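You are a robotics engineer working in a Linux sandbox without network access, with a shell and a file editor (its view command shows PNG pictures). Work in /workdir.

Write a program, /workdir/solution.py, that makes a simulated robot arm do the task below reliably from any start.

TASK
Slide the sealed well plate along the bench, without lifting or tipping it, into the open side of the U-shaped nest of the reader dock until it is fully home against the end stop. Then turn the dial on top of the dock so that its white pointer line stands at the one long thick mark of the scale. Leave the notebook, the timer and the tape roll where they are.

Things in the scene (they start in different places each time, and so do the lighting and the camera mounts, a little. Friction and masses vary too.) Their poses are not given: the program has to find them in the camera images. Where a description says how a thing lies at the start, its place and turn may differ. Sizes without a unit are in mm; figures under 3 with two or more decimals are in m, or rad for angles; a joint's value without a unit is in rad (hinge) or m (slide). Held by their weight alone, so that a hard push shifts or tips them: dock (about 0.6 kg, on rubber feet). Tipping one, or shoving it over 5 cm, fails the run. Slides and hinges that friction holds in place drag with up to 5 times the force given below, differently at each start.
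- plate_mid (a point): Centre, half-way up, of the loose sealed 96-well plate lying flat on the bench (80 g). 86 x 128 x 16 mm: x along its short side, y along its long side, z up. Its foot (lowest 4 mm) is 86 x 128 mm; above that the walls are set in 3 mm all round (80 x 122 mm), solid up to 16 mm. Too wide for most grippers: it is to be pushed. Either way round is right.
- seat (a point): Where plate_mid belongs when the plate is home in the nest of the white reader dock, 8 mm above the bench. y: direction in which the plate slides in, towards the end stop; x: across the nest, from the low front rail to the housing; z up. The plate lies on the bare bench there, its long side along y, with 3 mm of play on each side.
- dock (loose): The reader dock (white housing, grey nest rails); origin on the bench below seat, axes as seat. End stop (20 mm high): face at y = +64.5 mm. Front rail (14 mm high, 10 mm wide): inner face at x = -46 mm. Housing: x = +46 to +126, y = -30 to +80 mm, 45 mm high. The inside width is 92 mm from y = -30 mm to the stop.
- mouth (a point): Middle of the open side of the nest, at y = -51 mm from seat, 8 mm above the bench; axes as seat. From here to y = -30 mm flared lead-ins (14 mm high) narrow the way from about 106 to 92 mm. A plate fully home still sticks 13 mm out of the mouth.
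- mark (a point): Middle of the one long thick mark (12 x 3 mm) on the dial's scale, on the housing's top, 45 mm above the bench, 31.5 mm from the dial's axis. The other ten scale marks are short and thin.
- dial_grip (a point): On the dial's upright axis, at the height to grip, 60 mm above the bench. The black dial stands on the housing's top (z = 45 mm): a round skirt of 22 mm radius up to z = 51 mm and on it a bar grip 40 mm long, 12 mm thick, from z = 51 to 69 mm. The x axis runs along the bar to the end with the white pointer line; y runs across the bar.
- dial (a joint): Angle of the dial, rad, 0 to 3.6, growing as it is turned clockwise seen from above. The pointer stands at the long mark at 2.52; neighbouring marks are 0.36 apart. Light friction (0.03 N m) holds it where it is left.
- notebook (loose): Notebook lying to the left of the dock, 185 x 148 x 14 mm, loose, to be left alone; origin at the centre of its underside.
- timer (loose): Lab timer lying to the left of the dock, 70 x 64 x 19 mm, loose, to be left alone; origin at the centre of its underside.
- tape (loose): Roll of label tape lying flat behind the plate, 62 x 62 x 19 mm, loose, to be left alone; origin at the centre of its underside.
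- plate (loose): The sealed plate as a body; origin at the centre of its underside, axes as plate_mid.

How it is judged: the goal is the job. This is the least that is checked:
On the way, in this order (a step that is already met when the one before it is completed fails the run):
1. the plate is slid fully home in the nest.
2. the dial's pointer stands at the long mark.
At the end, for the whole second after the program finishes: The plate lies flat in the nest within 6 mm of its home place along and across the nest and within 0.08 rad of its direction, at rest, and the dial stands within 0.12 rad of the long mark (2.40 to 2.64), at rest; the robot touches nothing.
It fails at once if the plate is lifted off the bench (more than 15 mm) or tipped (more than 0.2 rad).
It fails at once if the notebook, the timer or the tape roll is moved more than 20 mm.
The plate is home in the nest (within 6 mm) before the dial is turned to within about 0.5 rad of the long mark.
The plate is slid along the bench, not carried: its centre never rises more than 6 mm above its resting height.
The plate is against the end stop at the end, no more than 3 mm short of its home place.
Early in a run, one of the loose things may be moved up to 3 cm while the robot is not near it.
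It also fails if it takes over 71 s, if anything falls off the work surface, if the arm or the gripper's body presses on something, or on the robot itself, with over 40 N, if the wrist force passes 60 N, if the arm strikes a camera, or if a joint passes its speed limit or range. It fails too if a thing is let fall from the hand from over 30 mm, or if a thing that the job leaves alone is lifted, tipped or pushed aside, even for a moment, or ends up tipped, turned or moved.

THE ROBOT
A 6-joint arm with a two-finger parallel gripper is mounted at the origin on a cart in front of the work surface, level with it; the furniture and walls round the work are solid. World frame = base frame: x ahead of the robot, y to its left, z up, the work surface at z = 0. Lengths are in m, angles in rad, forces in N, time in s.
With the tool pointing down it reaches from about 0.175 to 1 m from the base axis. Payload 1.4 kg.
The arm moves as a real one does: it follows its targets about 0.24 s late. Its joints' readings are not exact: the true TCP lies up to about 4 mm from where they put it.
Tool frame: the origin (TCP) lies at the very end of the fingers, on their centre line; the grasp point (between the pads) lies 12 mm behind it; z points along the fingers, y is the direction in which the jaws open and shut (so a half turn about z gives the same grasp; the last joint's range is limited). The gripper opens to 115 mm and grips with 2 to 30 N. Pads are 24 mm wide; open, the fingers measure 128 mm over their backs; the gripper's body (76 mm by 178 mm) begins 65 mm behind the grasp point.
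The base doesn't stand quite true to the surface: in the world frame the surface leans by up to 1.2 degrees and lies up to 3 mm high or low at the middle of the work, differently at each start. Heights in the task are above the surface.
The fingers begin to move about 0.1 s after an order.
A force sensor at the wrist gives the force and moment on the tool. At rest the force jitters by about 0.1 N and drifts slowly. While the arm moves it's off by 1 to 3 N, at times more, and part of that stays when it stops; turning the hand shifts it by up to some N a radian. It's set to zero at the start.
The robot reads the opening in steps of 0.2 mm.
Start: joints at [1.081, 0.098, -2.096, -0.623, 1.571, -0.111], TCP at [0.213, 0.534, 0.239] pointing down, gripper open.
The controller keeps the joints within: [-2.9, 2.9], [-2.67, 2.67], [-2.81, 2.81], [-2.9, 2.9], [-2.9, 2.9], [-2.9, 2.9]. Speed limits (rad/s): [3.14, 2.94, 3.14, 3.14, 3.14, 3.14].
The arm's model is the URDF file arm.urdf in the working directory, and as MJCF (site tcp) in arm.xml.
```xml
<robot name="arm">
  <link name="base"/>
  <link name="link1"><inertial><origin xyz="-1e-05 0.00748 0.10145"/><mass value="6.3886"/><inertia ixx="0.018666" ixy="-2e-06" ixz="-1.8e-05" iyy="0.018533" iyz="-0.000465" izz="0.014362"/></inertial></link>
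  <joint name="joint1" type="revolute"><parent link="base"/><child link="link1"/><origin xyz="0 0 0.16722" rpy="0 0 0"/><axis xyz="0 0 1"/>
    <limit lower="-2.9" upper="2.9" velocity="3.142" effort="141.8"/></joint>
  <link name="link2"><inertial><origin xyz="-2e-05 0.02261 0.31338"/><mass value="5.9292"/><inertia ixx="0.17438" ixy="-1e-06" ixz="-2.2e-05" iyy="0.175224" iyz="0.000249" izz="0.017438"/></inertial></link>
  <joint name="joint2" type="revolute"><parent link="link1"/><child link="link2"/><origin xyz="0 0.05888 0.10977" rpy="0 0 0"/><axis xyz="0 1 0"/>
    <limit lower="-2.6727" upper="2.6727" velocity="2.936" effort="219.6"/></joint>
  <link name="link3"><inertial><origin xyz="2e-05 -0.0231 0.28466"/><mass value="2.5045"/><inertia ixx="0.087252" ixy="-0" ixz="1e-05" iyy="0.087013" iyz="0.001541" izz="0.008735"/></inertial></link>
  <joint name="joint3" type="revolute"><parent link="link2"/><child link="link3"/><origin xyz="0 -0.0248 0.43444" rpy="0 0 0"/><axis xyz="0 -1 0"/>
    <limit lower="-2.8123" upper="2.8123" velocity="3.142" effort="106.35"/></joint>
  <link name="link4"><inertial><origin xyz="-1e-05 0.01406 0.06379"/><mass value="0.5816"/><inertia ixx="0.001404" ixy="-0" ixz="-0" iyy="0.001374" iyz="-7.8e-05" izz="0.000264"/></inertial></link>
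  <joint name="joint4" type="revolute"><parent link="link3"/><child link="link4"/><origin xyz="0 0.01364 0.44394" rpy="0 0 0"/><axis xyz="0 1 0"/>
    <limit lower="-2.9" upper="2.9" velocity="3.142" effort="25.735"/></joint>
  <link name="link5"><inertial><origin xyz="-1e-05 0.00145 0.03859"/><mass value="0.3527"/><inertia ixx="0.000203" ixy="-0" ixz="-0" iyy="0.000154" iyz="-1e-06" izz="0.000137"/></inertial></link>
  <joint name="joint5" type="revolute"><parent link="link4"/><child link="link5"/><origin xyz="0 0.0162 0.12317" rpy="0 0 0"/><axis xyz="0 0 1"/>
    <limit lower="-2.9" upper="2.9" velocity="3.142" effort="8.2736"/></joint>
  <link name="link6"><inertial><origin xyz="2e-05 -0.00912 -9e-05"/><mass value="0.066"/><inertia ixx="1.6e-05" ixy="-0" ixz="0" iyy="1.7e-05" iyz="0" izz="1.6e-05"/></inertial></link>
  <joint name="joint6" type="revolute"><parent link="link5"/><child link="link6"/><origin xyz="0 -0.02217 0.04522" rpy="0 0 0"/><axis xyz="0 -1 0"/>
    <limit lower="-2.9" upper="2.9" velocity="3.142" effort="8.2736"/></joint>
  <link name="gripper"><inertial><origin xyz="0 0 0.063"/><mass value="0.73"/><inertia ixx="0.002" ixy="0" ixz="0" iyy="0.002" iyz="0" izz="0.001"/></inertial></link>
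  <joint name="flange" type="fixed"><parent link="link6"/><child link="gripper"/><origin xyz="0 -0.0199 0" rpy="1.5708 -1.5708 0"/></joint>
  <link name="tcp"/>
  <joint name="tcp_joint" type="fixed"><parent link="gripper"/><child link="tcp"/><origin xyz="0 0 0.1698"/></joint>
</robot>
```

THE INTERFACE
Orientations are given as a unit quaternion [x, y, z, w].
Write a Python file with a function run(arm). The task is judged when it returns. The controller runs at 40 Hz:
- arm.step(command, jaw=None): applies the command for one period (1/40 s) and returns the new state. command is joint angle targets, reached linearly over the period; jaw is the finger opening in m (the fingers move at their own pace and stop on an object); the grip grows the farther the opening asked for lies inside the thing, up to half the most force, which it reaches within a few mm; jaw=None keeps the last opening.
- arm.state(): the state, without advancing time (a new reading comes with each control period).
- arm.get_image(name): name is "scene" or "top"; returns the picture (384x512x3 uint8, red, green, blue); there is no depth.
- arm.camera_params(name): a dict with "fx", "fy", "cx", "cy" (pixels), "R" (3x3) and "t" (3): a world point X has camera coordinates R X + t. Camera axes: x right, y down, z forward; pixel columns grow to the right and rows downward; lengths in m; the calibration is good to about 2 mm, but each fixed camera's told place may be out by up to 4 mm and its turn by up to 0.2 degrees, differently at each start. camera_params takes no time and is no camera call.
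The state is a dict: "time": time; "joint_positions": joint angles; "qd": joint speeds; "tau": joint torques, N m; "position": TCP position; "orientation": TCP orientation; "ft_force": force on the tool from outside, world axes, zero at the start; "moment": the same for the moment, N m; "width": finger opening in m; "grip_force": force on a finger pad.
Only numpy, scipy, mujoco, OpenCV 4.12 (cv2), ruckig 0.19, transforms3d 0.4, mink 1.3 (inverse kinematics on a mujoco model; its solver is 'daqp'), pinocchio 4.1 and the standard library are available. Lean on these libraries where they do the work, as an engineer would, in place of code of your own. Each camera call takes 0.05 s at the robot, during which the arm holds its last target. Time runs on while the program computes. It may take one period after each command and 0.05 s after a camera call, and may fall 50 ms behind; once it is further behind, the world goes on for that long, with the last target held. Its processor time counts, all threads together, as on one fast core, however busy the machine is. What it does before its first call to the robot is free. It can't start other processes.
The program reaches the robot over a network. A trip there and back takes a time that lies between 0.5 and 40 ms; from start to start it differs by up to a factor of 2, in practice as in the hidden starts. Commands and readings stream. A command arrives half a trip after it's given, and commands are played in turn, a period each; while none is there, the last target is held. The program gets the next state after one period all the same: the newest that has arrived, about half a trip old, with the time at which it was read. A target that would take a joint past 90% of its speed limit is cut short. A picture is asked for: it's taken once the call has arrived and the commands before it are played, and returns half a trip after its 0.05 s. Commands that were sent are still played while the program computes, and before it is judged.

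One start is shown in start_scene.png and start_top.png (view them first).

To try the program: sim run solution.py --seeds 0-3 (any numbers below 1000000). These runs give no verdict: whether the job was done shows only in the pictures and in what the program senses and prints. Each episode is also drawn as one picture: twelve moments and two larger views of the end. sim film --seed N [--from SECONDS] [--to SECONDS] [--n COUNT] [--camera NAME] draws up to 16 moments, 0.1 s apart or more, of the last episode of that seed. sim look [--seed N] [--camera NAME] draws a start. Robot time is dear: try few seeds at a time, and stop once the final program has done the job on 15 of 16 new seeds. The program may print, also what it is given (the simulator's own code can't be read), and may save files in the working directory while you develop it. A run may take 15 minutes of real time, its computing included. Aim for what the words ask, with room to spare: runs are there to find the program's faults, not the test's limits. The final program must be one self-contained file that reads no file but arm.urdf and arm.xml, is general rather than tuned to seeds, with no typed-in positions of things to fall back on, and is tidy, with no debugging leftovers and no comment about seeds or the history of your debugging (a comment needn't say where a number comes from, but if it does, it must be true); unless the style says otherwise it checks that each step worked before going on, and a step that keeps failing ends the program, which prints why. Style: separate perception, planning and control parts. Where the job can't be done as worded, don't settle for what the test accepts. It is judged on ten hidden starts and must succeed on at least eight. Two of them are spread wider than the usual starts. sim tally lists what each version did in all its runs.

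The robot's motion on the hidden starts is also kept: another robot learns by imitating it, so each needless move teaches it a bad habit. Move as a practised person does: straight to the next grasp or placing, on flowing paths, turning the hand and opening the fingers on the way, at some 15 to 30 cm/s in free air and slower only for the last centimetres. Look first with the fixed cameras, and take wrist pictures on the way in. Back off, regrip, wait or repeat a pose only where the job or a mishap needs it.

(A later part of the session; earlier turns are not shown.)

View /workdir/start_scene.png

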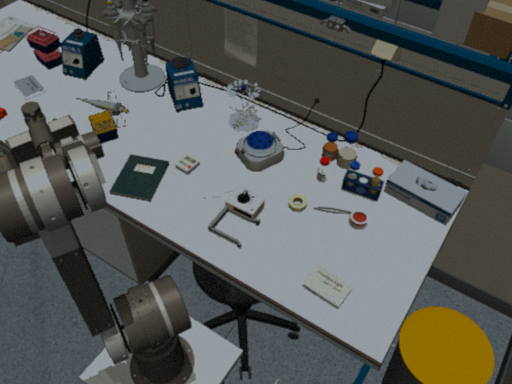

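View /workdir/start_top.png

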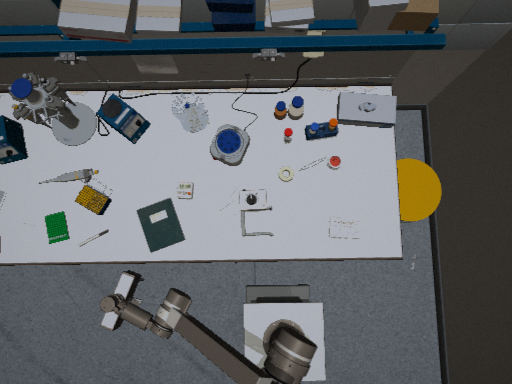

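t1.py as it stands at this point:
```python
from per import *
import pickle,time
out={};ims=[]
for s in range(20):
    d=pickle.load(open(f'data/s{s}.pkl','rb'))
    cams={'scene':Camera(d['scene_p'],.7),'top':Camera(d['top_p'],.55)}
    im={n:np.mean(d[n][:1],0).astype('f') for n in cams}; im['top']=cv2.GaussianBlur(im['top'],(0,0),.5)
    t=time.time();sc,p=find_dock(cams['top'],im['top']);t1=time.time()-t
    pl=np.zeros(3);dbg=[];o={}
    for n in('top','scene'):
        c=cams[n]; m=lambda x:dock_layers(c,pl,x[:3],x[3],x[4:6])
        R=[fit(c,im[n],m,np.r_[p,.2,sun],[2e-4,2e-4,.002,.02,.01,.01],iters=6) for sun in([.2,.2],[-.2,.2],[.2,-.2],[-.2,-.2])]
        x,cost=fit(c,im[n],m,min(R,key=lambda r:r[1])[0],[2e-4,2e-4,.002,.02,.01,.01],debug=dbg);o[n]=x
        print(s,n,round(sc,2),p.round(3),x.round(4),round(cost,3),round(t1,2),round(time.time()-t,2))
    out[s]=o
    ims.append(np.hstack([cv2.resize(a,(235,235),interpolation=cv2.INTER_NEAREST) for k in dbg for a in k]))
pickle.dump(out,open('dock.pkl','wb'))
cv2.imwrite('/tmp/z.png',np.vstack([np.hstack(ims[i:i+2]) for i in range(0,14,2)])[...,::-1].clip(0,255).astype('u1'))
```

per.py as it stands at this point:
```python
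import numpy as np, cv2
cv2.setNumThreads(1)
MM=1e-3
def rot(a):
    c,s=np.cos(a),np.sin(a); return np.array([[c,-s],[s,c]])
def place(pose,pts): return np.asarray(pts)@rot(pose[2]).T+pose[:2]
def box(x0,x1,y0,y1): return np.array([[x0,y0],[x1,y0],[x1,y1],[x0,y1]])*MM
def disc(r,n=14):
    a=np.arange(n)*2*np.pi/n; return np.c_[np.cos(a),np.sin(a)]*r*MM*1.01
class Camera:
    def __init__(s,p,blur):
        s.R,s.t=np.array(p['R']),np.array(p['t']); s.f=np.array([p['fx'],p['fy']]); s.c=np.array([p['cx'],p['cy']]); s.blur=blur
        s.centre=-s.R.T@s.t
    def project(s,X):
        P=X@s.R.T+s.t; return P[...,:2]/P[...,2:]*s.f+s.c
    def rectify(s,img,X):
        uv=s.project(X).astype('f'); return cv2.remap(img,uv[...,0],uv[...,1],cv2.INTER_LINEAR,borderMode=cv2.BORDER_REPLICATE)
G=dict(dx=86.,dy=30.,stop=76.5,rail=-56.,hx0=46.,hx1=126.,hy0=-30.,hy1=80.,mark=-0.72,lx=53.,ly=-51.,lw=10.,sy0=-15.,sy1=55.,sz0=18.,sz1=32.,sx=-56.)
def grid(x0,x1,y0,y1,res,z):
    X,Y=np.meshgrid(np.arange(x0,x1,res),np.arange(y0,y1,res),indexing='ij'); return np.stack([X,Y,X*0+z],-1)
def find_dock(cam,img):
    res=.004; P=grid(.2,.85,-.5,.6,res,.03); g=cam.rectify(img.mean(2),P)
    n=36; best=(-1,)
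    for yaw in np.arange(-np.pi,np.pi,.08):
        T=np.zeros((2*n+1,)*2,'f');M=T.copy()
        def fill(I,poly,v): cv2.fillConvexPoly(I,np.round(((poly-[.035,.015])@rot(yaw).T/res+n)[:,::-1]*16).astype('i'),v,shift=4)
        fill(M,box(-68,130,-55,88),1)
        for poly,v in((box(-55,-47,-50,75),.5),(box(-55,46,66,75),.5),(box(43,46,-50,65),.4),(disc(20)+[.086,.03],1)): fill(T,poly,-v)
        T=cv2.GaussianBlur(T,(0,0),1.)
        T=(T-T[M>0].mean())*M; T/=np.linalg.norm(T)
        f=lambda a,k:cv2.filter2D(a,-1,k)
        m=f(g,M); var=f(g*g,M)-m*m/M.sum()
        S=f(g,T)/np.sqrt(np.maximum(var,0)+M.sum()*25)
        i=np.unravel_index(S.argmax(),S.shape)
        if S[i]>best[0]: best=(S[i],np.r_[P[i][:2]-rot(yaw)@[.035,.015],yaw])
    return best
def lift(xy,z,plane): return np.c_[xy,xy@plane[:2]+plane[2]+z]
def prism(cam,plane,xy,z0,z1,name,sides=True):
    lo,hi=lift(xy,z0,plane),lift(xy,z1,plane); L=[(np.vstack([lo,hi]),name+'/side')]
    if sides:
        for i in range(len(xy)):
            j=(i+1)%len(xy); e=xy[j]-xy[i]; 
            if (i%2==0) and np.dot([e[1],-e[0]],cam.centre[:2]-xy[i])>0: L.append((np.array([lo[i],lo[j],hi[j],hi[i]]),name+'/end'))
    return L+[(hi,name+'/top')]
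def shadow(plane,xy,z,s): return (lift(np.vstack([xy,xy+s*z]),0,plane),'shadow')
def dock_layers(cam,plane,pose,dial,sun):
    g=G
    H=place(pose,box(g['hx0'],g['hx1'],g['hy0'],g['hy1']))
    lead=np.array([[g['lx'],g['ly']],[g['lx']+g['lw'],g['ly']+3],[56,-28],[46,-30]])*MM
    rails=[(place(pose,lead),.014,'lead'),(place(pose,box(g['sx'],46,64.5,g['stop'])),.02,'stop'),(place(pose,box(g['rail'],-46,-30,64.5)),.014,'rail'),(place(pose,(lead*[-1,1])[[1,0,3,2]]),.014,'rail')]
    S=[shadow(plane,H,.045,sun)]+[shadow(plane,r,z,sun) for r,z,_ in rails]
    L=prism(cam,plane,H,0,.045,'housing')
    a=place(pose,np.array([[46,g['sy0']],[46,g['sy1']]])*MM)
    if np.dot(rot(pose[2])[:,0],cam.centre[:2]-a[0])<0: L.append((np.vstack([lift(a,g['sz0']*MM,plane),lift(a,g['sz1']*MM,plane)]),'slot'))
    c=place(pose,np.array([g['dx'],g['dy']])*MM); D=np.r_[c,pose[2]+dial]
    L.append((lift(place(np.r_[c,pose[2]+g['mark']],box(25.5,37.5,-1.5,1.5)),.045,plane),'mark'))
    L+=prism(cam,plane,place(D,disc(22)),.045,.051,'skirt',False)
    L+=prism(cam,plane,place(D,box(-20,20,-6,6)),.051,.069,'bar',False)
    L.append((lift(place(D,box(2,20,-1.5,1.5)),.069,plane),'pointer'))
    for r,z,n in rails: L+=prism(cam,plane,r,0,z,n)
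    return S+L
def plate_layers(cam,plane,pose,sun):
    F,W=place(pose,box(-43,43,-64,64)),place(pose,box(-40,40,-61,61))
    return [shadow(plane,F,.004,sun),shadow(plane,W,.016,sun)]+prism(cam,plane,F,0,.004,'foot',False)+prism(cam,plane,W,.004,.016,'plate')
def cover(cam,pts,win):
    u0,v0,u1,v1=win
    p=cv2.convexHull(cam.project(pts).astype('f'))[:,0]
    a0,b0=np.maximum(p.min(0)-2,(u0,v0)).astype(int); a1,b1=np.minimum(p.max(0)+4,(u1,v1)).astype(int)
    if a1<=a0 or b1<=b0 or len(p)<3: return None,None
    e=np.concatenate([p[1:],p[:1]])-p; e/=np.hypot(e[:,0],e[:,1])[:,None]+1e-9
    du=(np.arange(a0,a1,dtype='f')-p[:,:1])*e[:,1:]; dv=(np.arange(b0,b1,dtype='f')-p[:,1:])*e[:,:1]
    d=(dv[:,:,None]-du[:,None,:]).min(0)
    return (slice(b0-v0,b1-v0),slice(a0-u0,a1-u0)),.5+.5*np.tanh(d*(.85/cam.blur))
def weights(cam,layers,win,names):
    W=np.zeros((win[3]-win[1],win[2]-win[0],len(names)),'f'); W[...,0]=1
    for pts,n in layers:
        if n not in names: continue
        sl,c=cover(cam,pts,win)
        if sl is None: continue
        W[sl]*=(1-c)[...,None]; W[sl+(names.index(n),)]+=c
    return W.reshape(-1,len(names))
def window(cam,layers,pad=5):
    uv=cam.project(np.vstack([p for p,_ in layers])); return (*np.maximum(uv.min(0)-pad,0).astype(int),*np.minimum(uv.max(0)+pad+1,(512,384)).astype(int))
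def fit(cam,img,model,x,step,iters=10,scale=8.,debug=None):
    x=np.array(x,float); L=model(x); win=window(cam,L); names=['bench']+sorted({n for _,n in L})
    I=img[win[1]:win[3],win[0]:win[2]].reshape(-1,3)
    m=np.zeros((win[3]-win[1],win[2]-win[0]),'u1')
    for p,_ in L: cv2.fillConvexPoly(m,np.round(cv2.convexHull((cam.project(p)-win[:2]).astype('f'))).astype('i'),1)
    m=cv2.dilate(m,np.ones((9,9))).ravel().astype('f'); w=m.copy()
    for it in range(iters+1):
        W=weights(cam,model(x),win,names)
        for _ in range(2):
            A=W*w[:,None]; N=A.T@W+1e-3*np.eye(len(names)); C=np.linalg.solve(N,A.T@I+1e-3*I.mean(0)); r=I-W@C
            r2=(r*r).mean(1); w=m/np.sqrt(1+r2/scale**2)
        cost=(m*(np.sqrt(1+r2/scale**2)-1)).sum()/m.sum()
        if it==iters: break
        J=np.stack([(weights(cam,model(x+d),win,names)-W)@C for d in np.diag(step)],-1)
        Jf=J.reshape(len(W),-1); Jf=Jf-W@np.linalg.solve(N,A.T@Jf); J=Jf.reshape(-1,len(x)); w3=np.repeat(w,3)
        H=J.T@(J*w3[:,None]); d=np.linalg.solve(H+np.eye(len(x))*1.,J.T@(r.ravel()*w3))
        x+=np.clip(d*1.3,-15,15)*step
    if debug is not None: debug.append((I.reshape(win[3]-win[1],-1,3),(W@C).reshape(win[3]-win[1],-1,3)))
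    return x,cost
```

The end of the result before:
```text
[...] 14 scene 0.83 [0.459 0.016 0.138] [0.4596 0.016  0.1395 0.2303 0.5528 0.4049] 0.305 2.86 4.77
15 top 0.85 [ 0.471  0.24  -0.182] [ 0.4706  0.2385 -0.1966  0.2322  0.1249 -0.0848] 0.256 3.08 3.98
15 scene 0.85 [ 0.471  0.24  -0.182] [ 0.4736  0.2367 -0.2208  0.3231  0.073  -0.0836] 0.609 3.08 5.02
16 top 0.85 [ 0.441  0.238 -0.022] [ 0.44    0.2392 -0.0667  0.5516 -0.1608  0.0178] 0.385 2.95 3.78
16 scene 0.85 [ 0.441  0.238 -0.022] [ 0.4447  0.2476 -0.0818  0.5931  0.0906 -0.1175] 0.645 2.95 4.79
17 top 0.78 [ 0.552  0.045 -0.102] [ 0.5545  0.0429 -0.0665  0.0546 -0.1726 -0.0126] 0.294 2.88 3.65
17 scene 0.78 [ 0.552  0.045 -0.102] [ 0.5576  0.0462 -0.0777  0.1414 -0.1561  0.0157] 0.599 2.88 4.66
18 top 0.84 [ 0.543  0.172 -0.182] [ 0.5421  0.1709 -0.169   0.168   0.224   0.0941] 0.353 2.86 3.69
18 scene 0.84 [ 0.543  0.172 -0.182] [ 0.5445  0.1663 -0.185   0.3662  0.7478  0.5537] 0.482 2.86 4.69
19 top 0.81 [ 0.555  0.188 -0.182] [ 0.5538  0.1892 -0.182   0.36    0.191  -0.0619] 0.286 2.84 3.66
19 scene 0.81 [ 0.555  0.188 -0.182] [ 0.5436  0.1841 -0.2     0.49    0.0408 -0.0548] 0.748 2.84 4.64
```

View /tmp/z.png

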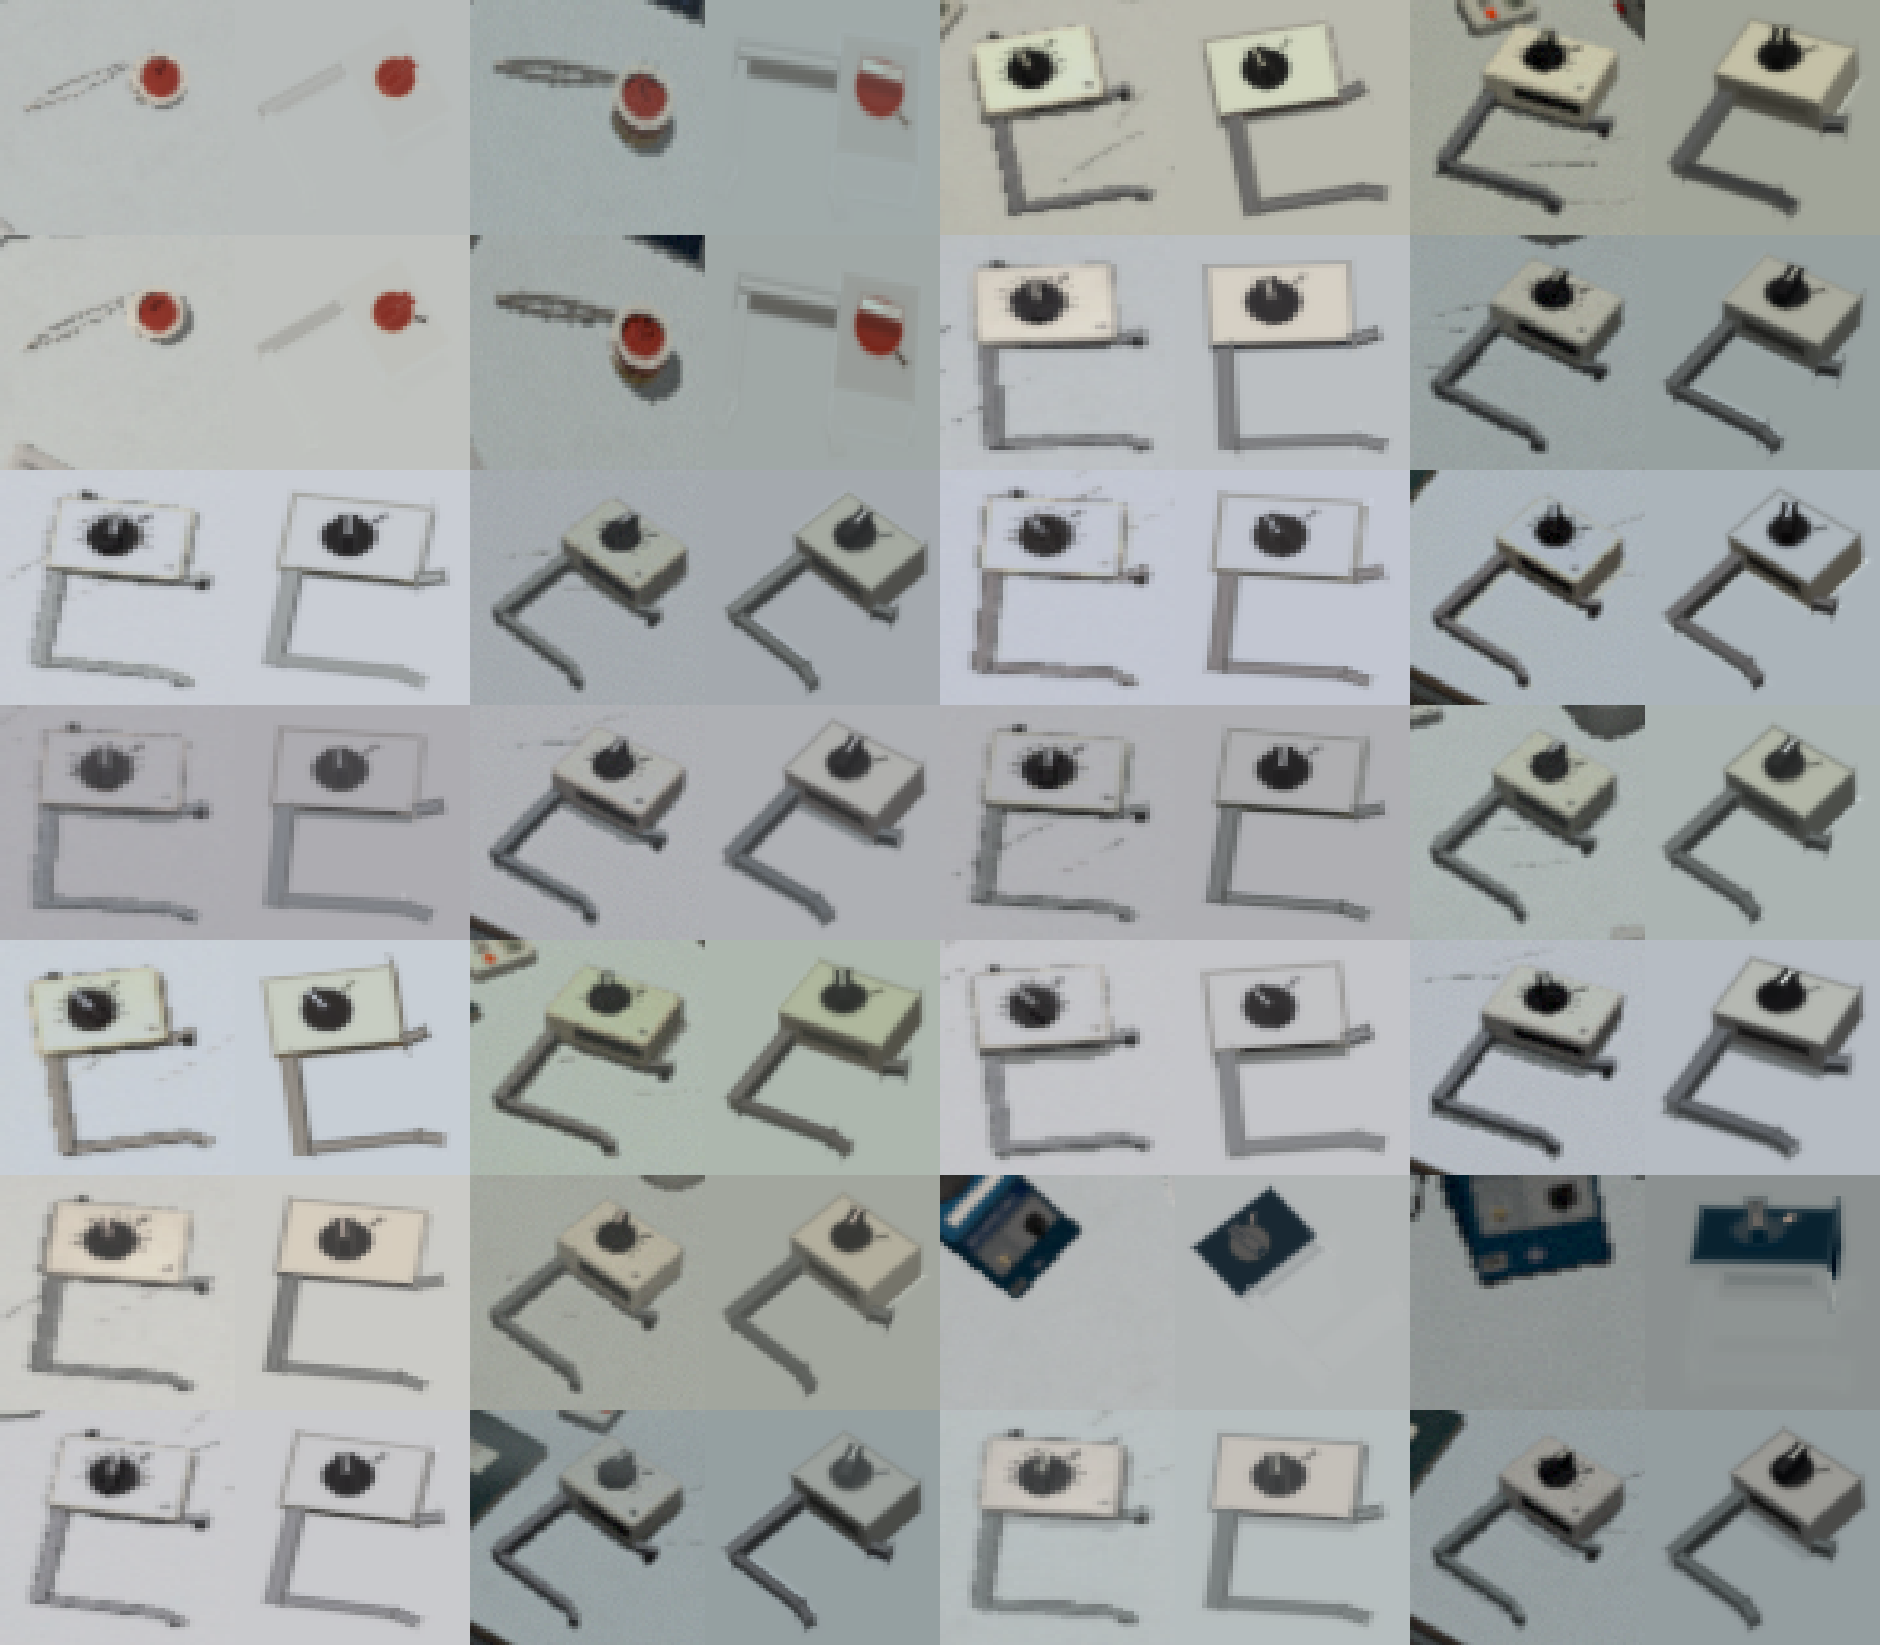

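```bash
cd /workdir; cat >> per.py <<'E'
def sample(cam,img,xy,z):
    X=np.concatenate([xy,np.full(xy.shape[:-1]+(1,),z)],-1); return cam.rectify(img,X.reshape(len(X),-1,3)).reshape(xy.shape[:-1]+img.shape[2:])
def find_dock(cam,img):
    g=np.log(img.max(2)+10); res=.003
    P=grid(.2,.9,-.6,.7,res,.051); r=cam.rectify(g,P)
    d=np.hypot(*np.mgrid[-12:13,-12:13])*res
    k=lambda m:(m/m.sum()).astype('f')
    a=np.arctan2(*np.mgrid[-12:13,-12:13])
    ring=np.min([cv2.filter2D(r,-1,k((d>.026)&(d<.036)&(np.cos(a-q)>.7))) for q in np.arange(4)*np.pi/2],0)
    S=ring-cv2.filter2D(r,-1,k(d<.019))
    pk=np.argwhere((S==cv2.dilate(S,np.ones((15,15))))&(S>.15)); pk=pk[np.argsort(-S[tuple(pk.T)])][:8]
    yaw=np.arange(-np.pi,np.pi,.025); R=np.array([rot(y) for y in yaw]); c=np.array([G['dx'],G['dy']])*MM
    line=lambda a,b:np.linspace(a,b,16)*MM
    parts=np.array([line((-51,-30),(-51,60)),line((-45,70),(25,70)),line((-30,-30),(-30,40)),line((-30,40),(10,40)),line((-68,-30),(-68,60)),line((-45,90),(25,90))])
    out=[]
    for i in pk:
        xy=P[tuple(i)][:2]; v=sample(cam,g,np.einsum('aij,pnj->apni',R,parts-c)+xy,.015); v=np.median(v,2)
        sc=np.minimum(np.minimum(v[:,2],v[:,4])-v[:,0],np.minimum(v[:,3],v[:,5])-v[:,1])
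        sc=np.convolve(np.r_[sc[-1],sc,sc[0]],[.25,.5,.25],'valid')
        j=sc.argmax(); out.append((sc[j]*S[tuple(i)],np.r_[xy-R[j]@c,yaw[j]],S[tuple(i)]))
    out.sort(key=lambda o:-o[0]); print([(round(float(o[0]),2),round(float(o[2]),2)) for o in out[:3]])
    return out[0][:2]
E
export OMP_NUM_THREADS=1; python t1.py | grep -v scene
cat > t2.py <<'E'
from per import *
import pickle
D=pickle.load(open('dock.pkl','rb'));rows=[]
for n,zs in(('top',(.014,.045)),('scene',(.014,.045))):
  r=[]
  for z in zs:
    A=0
    for s in range(20):
        d=pickle.load(open(f'data/s{s}.pkl','rb'));c=Camera(d[n+'_p'],1)
        P=grid(.15,-.08,.11,-.09,-.00025,0)[...,:2]
        A=A+sample(c,np.mean(d[n],0).astype('f'),place(D[s][n][:3],P),z)/20
    A=np.ascontiguousarray(A*1.2)
    for x in range(-80,150,10): cv2.line(A,(0,(150-x)*4),(25,(150-x)*4),(255,0,0));cv2.putText(A,str(x),(28,(150-x)*4+4),0,.4,(255,0,0))
    for y in range(-90,110,10): cv2.line(A,((110-y)*4,0),((110-y)*4,25),(255,0,0));cv2.putText(A,str(y),((110-y)*4-10,38),0,.4,(255,0,0))
    r.append(A)
  rows.append(np.hstack(r))
cv2.imwrite('/tmp/z.png',np.vstack(rows)[...,::-1].clip(0,255).astype('u1'))
E
python t2.py
```

View /tmp/z.png

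```text
[(0.43, 1.35), (0.07, 0.34), (0.05, 0.4)]
0 top 0.43 [ 0.485  0.155 -0.192] [ 0.485   0.1557 -0.2001  0.1944 -0.0465 -0.1527] 0.421 0.21 1.05
[(0.73, 1.5), (0.04, 0.35), (0.03, 0.31)]
1 top 0.73 [0.548 0.25  0.133] [ 0.5494  0.248   0.165   0.2311 -0.1571  0.14  ] 0.42 0.19 1.07
[(0.51, 1.43), (0.1, 0.44), (0.02, 0.64)]
2 top 0.51 [ 0.554  0.201 -0.167] [ 0.5549  0.2016 -0.1705  0.3182 -0.0781 -0.4431] 0.547 0.19 1.02
[(0.41, 1.07), (0.05, 0.39), (0.03, 0.39)]
3 top 0.41 [0.543 0.077 0.008] [0.5451 0.0768 0.0263 0.0611 0.2155 0.0585] 0.327 0.18 0.93
[(0.32, 1.2), (0.17, 0.48), (0.06, 0.48)]
4 top 0.32 [ 0.48   0.138 -0.142] [ 0.4778  0.1425 -0.1795  0.1326 -0.0723 -0.0227] 0.363 0.19 1.01
[(0.47, 1.11), (0.19, 0.37), (0.07, 0.46)]
5 top 0.47 [ 0.424  0.212 -0.092] [ 0.4234  0.2123 -0.0995  0.5378  0.1343 -0.0721] 0.317 0.19 1.06
[(0.16, 0.72), (0.06, 0.35), (0.02, 0.27)]
6 top 0.16 [ 0.441  0.103 -0.017] [ 0.4397  0.1049 -0.0594  0.1676 -0.1747  0.0103] 0.221 0.19 1.01
[(0.46, 1.17), (0.08, 0.47), (0.05, 0.52)]
7 top 0.46 [ 0.535  0.17  -0.092] [ 0.5353  0.1708 -0.1206  0.3156  0.2102 -0.0575] 0.342 0.19 1.0
[(0.41, 1.1), (0.08, 0.45), (0.04, 0.44)]
8 top 0.41 [0.5   0.202 0.133] [ 0.4984  0.2049  0.1047  0.5341  0.0022 -0.117 ] 0.381 0.18 1.0
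[(0.37, 1.06), (0.03, 0.44), (0.03, 0.37)]
9 top 0.37 [0.451 0.087 0.108] [ 0.4511  0.0871  0.1017  0.1914 -0.2596 -0.055 ] 0.405 0.19 1.01
[(0.36, 0.88), (0.02, 0.3), (0.01, 0.44)]
10 top 0.36 [ 0.509  0.156 -0.167] [ 0.5102  0.1551 -0.1537  0.1832  0.1679 -0.051 ] 0.349 0.19 0.99
[(0.54, 1.48), (0.23, 0.46), (0.07, 0.36)]
11 top 0.54 [ 0.392  0.227 -0.192] [ 0.3919  0.2283 -0.194   0.1499 -0.5791 -0.5403] 0.96 0.18 1.03
[(0.36, 1.12), (0.03, 0.44), (0.03, 0.42)]
12 top 0.36 [ 0.442  0.245 -0.092] [ 0.44    0.2486 -0.1348  0.218   0.1488 -0.0645] 0.339 0.18 0.99
[(0.29, 0.83), (0.04, 0.26), (0.03, 0.32)]
13 top 0.29 [ 0.439  0.222 -0.067] [ 0.4391  0.2251 -0.109   0.1584 -0.2549  0.0259] 0.326 0.18 1.03
[(0.54, 1.21), (0.02, 0.44), (0.01, 0.35)]
14 top 0.54 [0.457 0.018 0.108] [0.4576 0.0149 0.1436 0.2709 0.2096 0.1048] 0.476 0.18 1.01
[(0.24, 0.74), (0.11, 0.28), (0.04, 0.25)]
15 top 0.24 [ 0.47   0.239 -0.192] [ 0.4706  0.2385 -0.1966  0.2322  0.1248 -0.0846] 0.256 0.19 1.03
[(0.44, 1.2), (0.08, 0.34), (0.03, 0.43)]
16 top 0.44 [ 0.44   0.238 -0.042] [ 0.44    0.2393 -0.0668  0.5439 -0.1611  0.0177] 0.384 0.19 1.0
[(0.23, 0.84), (0.09, 0.26), (0.05, 0.36)]
17 top 0.23 [ 0.555  0.046 -0.117] [ 0.5545  0.0428 -0.066   0.0564 -0.1708  0.0057] 0.291 0.18 0.96
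[(0.51, 1.4), (0.02, 0.45), (0.02, 0.39)]
18 top 0.51 [ 0.542  0.173 -0.192] [ 0.5421  0.1709 -0.169   0.168   0.224   0.0941] 0.353 0.19 1.03
[(0.35, 0.9), (0.02, 0.27), (0.01, 0.36)]
19 top 0.35 [ 0.554  0.19  -0.217] [ 0.5538  0.1894 -0.1833  0.3542  0.2159  0.1029] 0.29 0.19 1.02
```

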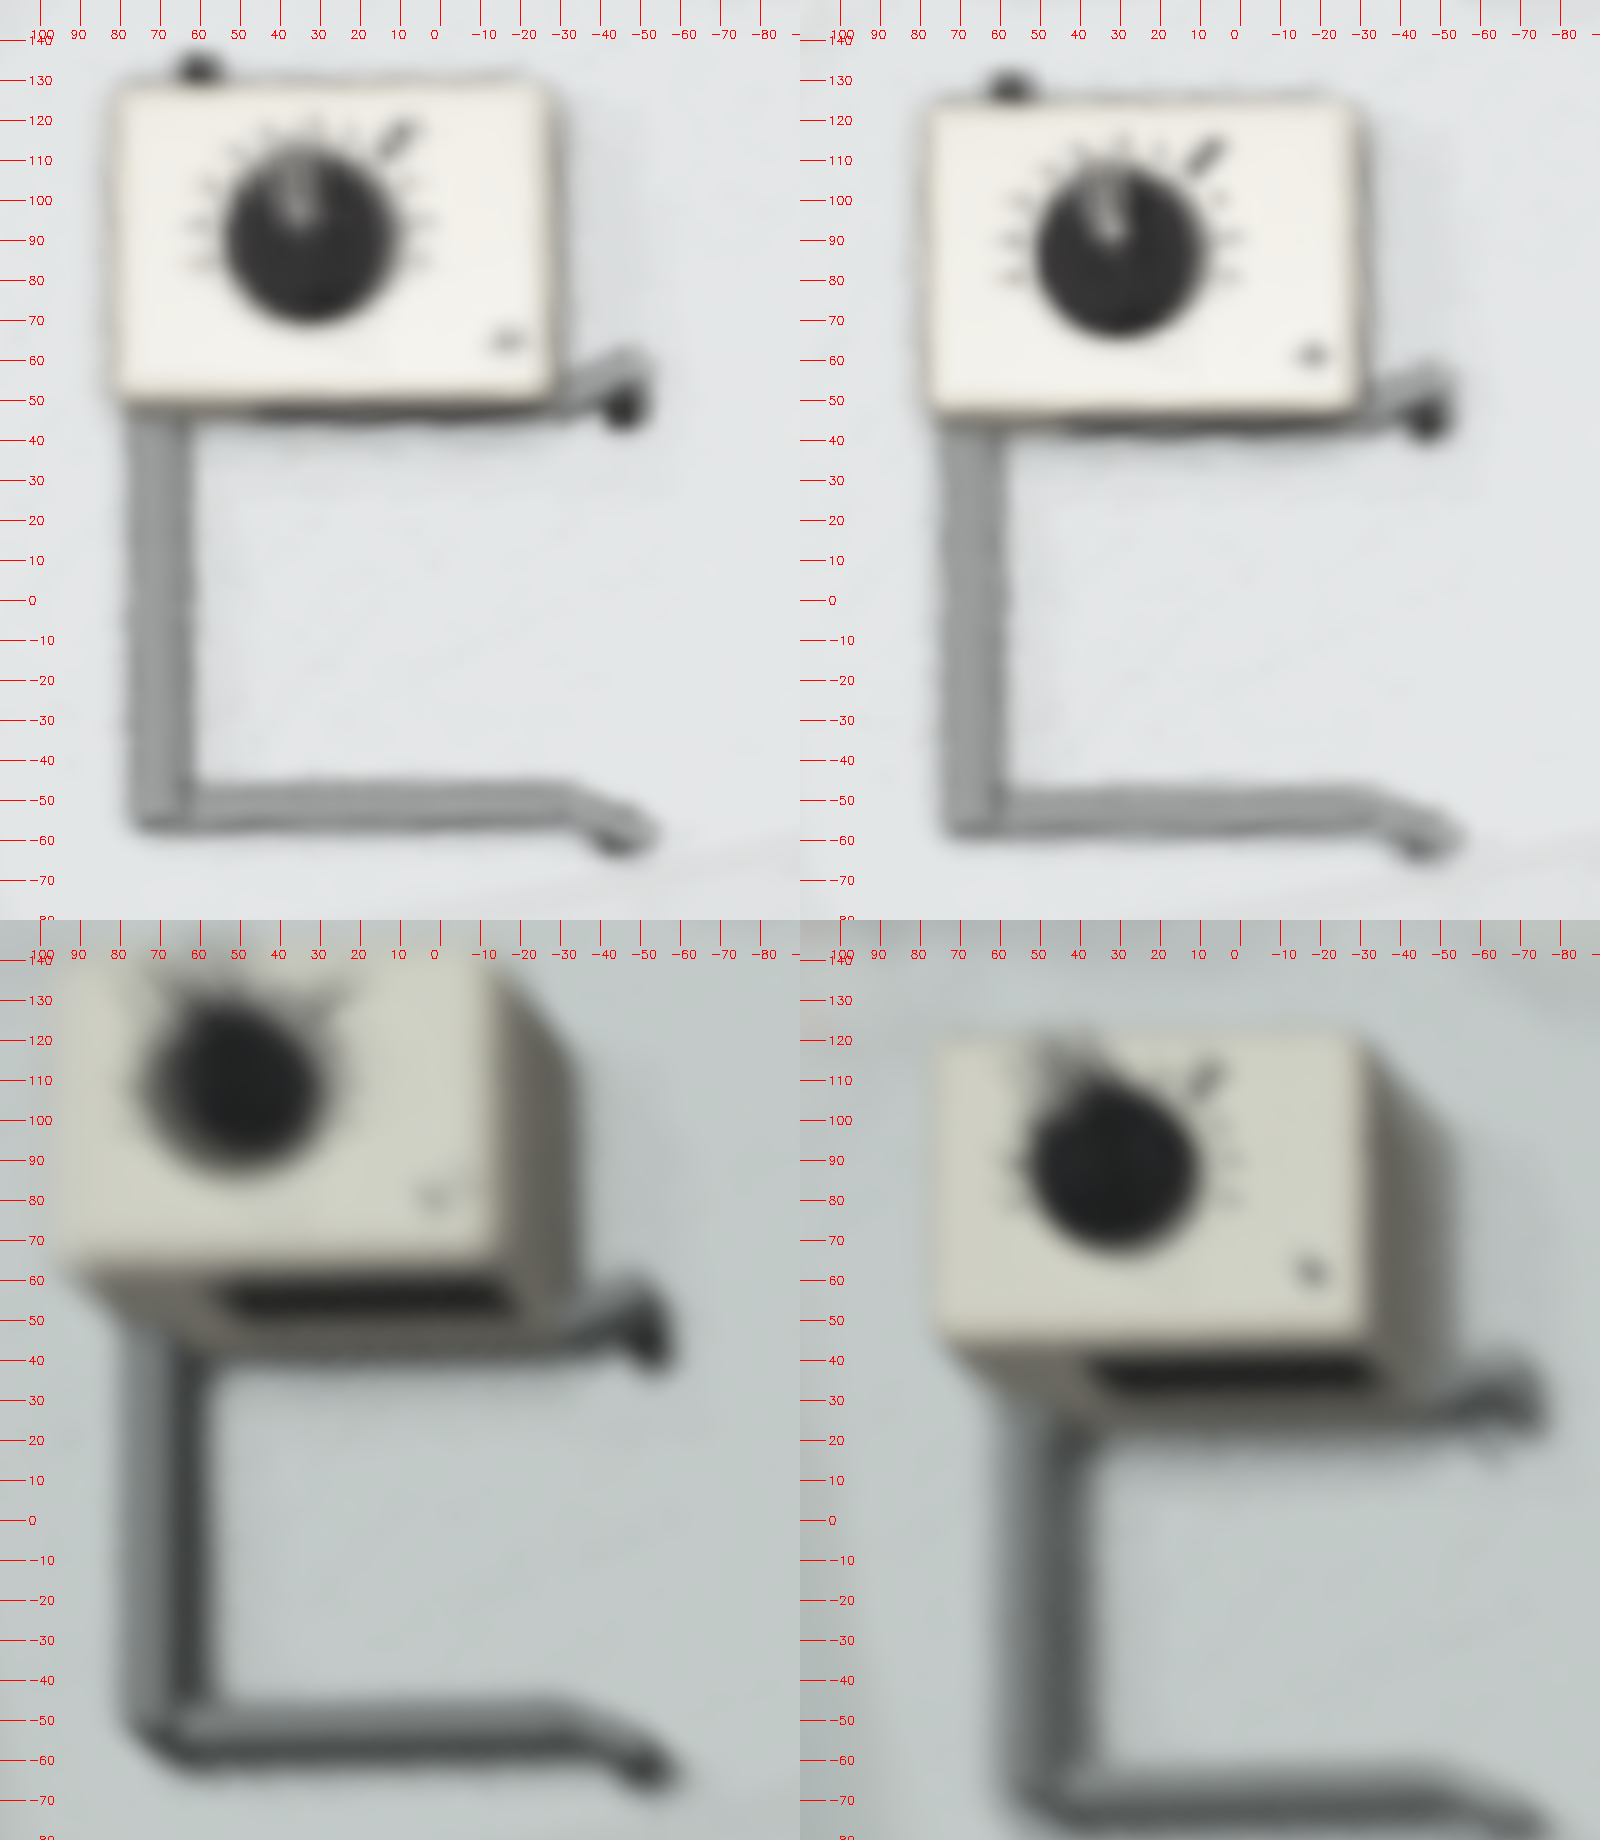

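```bash
cd /workdir; python - <<'E'
s=open('per.py').read()
s=s.replace("sx=-56.)","sx=-56.,fx=49.,fy=-46.,gx=-55.,gy=-45.,fr=6.,ins=1.5,ax0=46.)").replace("sy0=-15.,sy1=55.,sz0=18.,sz1=32.","sy0=-18.,sy1=48.,sz0=22.,sz1=40.")
s=s.replace("    L=prism(cam,plane,H,0,.045,'housing')\n","""    L=[(lift(place(pose,disc(g['fr'],8)+np.array(c)*MM),.001,plane),'rubber') for c in((g['fx'],g['fy']),(g['gx'],g['gy']))]
    L+=prism(cam,plane,H,0,.043,'housing')[:-1]
    i=g['ins']; L.append((lift(place(pose,box(46+i,126-i,-30+i,80-i)),.045,plane),'housing/top'))
""")
open('per.py','w').write(s)
E
cat > t3.py <<'E'
from per import *
import per,pickle
from multiprocessing import Pool
D=pickle.load(open('dock.pkl','rb'))
keys='dx dy stop mark lx ly sy0 sy1 sz0 sz1 sx fx fy gx gy ins'.split()
def one(a):
    s,n,x0,g0=a
    d=pickle.load(open(f'data/s{s}.pkl','rb'));c=Camera(d[n+'_p'],{'scene':.7,'top':.55}[n]);im=np.mean(d[n],0).astype('f')
    if n=='top': im=cv2.GaussianBlur(im,(0,0),.5)
    def m(x):
        G.update(zip(keys,x[6:])); return dock_layers(c,np.zeros(3),x[:3],x[3],x[4:6])
    return fit(c,im,m,np.r_[x0,g0],np.r_[2e-4,2e-4,.002,.02,.01,.01,[.01 if k=='mark' else .15 for k in keys]],iters=8)
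g=np.array([G[k] for k in keys])
for s in D: D[s]['scene'][4:]=D[s]['top'][4:]
for it in range(3):
    J=[(s,n,D[s][n],g) for s in range(20) for n in('top','scene')]
    R=Pool(4).map(one,J)
    for j,r in zip(J,R): D[j[0]][j[1]]=r[0][:6]
    X=np.array([r[0][6:] for r in R]); g=np.median(X,0)
    for i,k in enumerate(keys):
        if k[:2] in('sy','sz'): g[i]=np.median(X[1::2,i])
    print(np.mean([r[1] for r in R]))
for i,k in enumerate(keys): print(k,np.median(X[::2,i]).round(2),X[::2,i].std().round(2),np.median(X[1::2,i]).round(2),X[1::2,i].std().round(2))
E=np.array([D[s]['scene']-D[s]['top'] for s in D]);print(E.mean(0),E.std(0))
pickle.dump(D,open('dock.pkl','wb'))
E
export OMP_NUM_THREADS=1; python t3.py
```

```text
0.3447131657133375
0.3485493341341793
0.3479811751675797
dx 86.33 0.53 84.29 1.11
dy 29.66 1.01 25.64 1.12
stop 76.17 1.25 73.6 0.5
mark -0.7 0.02 -0.65 0.02
lx 52.82 2.48 52.57 2.01
ly -50.63 1.14 -51.12 1.61
sy0 -27.47 2.46 -25.87 2.25
sy1 45.37 3.51 42.47 1.0
sz0 5.27 6.33 20.77 1.71
sz1 45.07 9.01 36.63 3.59
sx -56.22 0.92 -56.31 0.81
fx 50.16 0.68 50.85 1.25
fy -45.37 0.64 -47.74 0.84
gx -57.8 1.15 -56.3 1.21
gy -45.08 1.22 -45.71 1.6
ins 1.31 0.93 -2.45 1.52
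[ 0.00128887  0.0029691  -0.0066415   0.12689826  0.13173047  0.11920737] [0.00406628 0.00409102 0.00790952 0.1012917  0.25681819 0.19092928]
```

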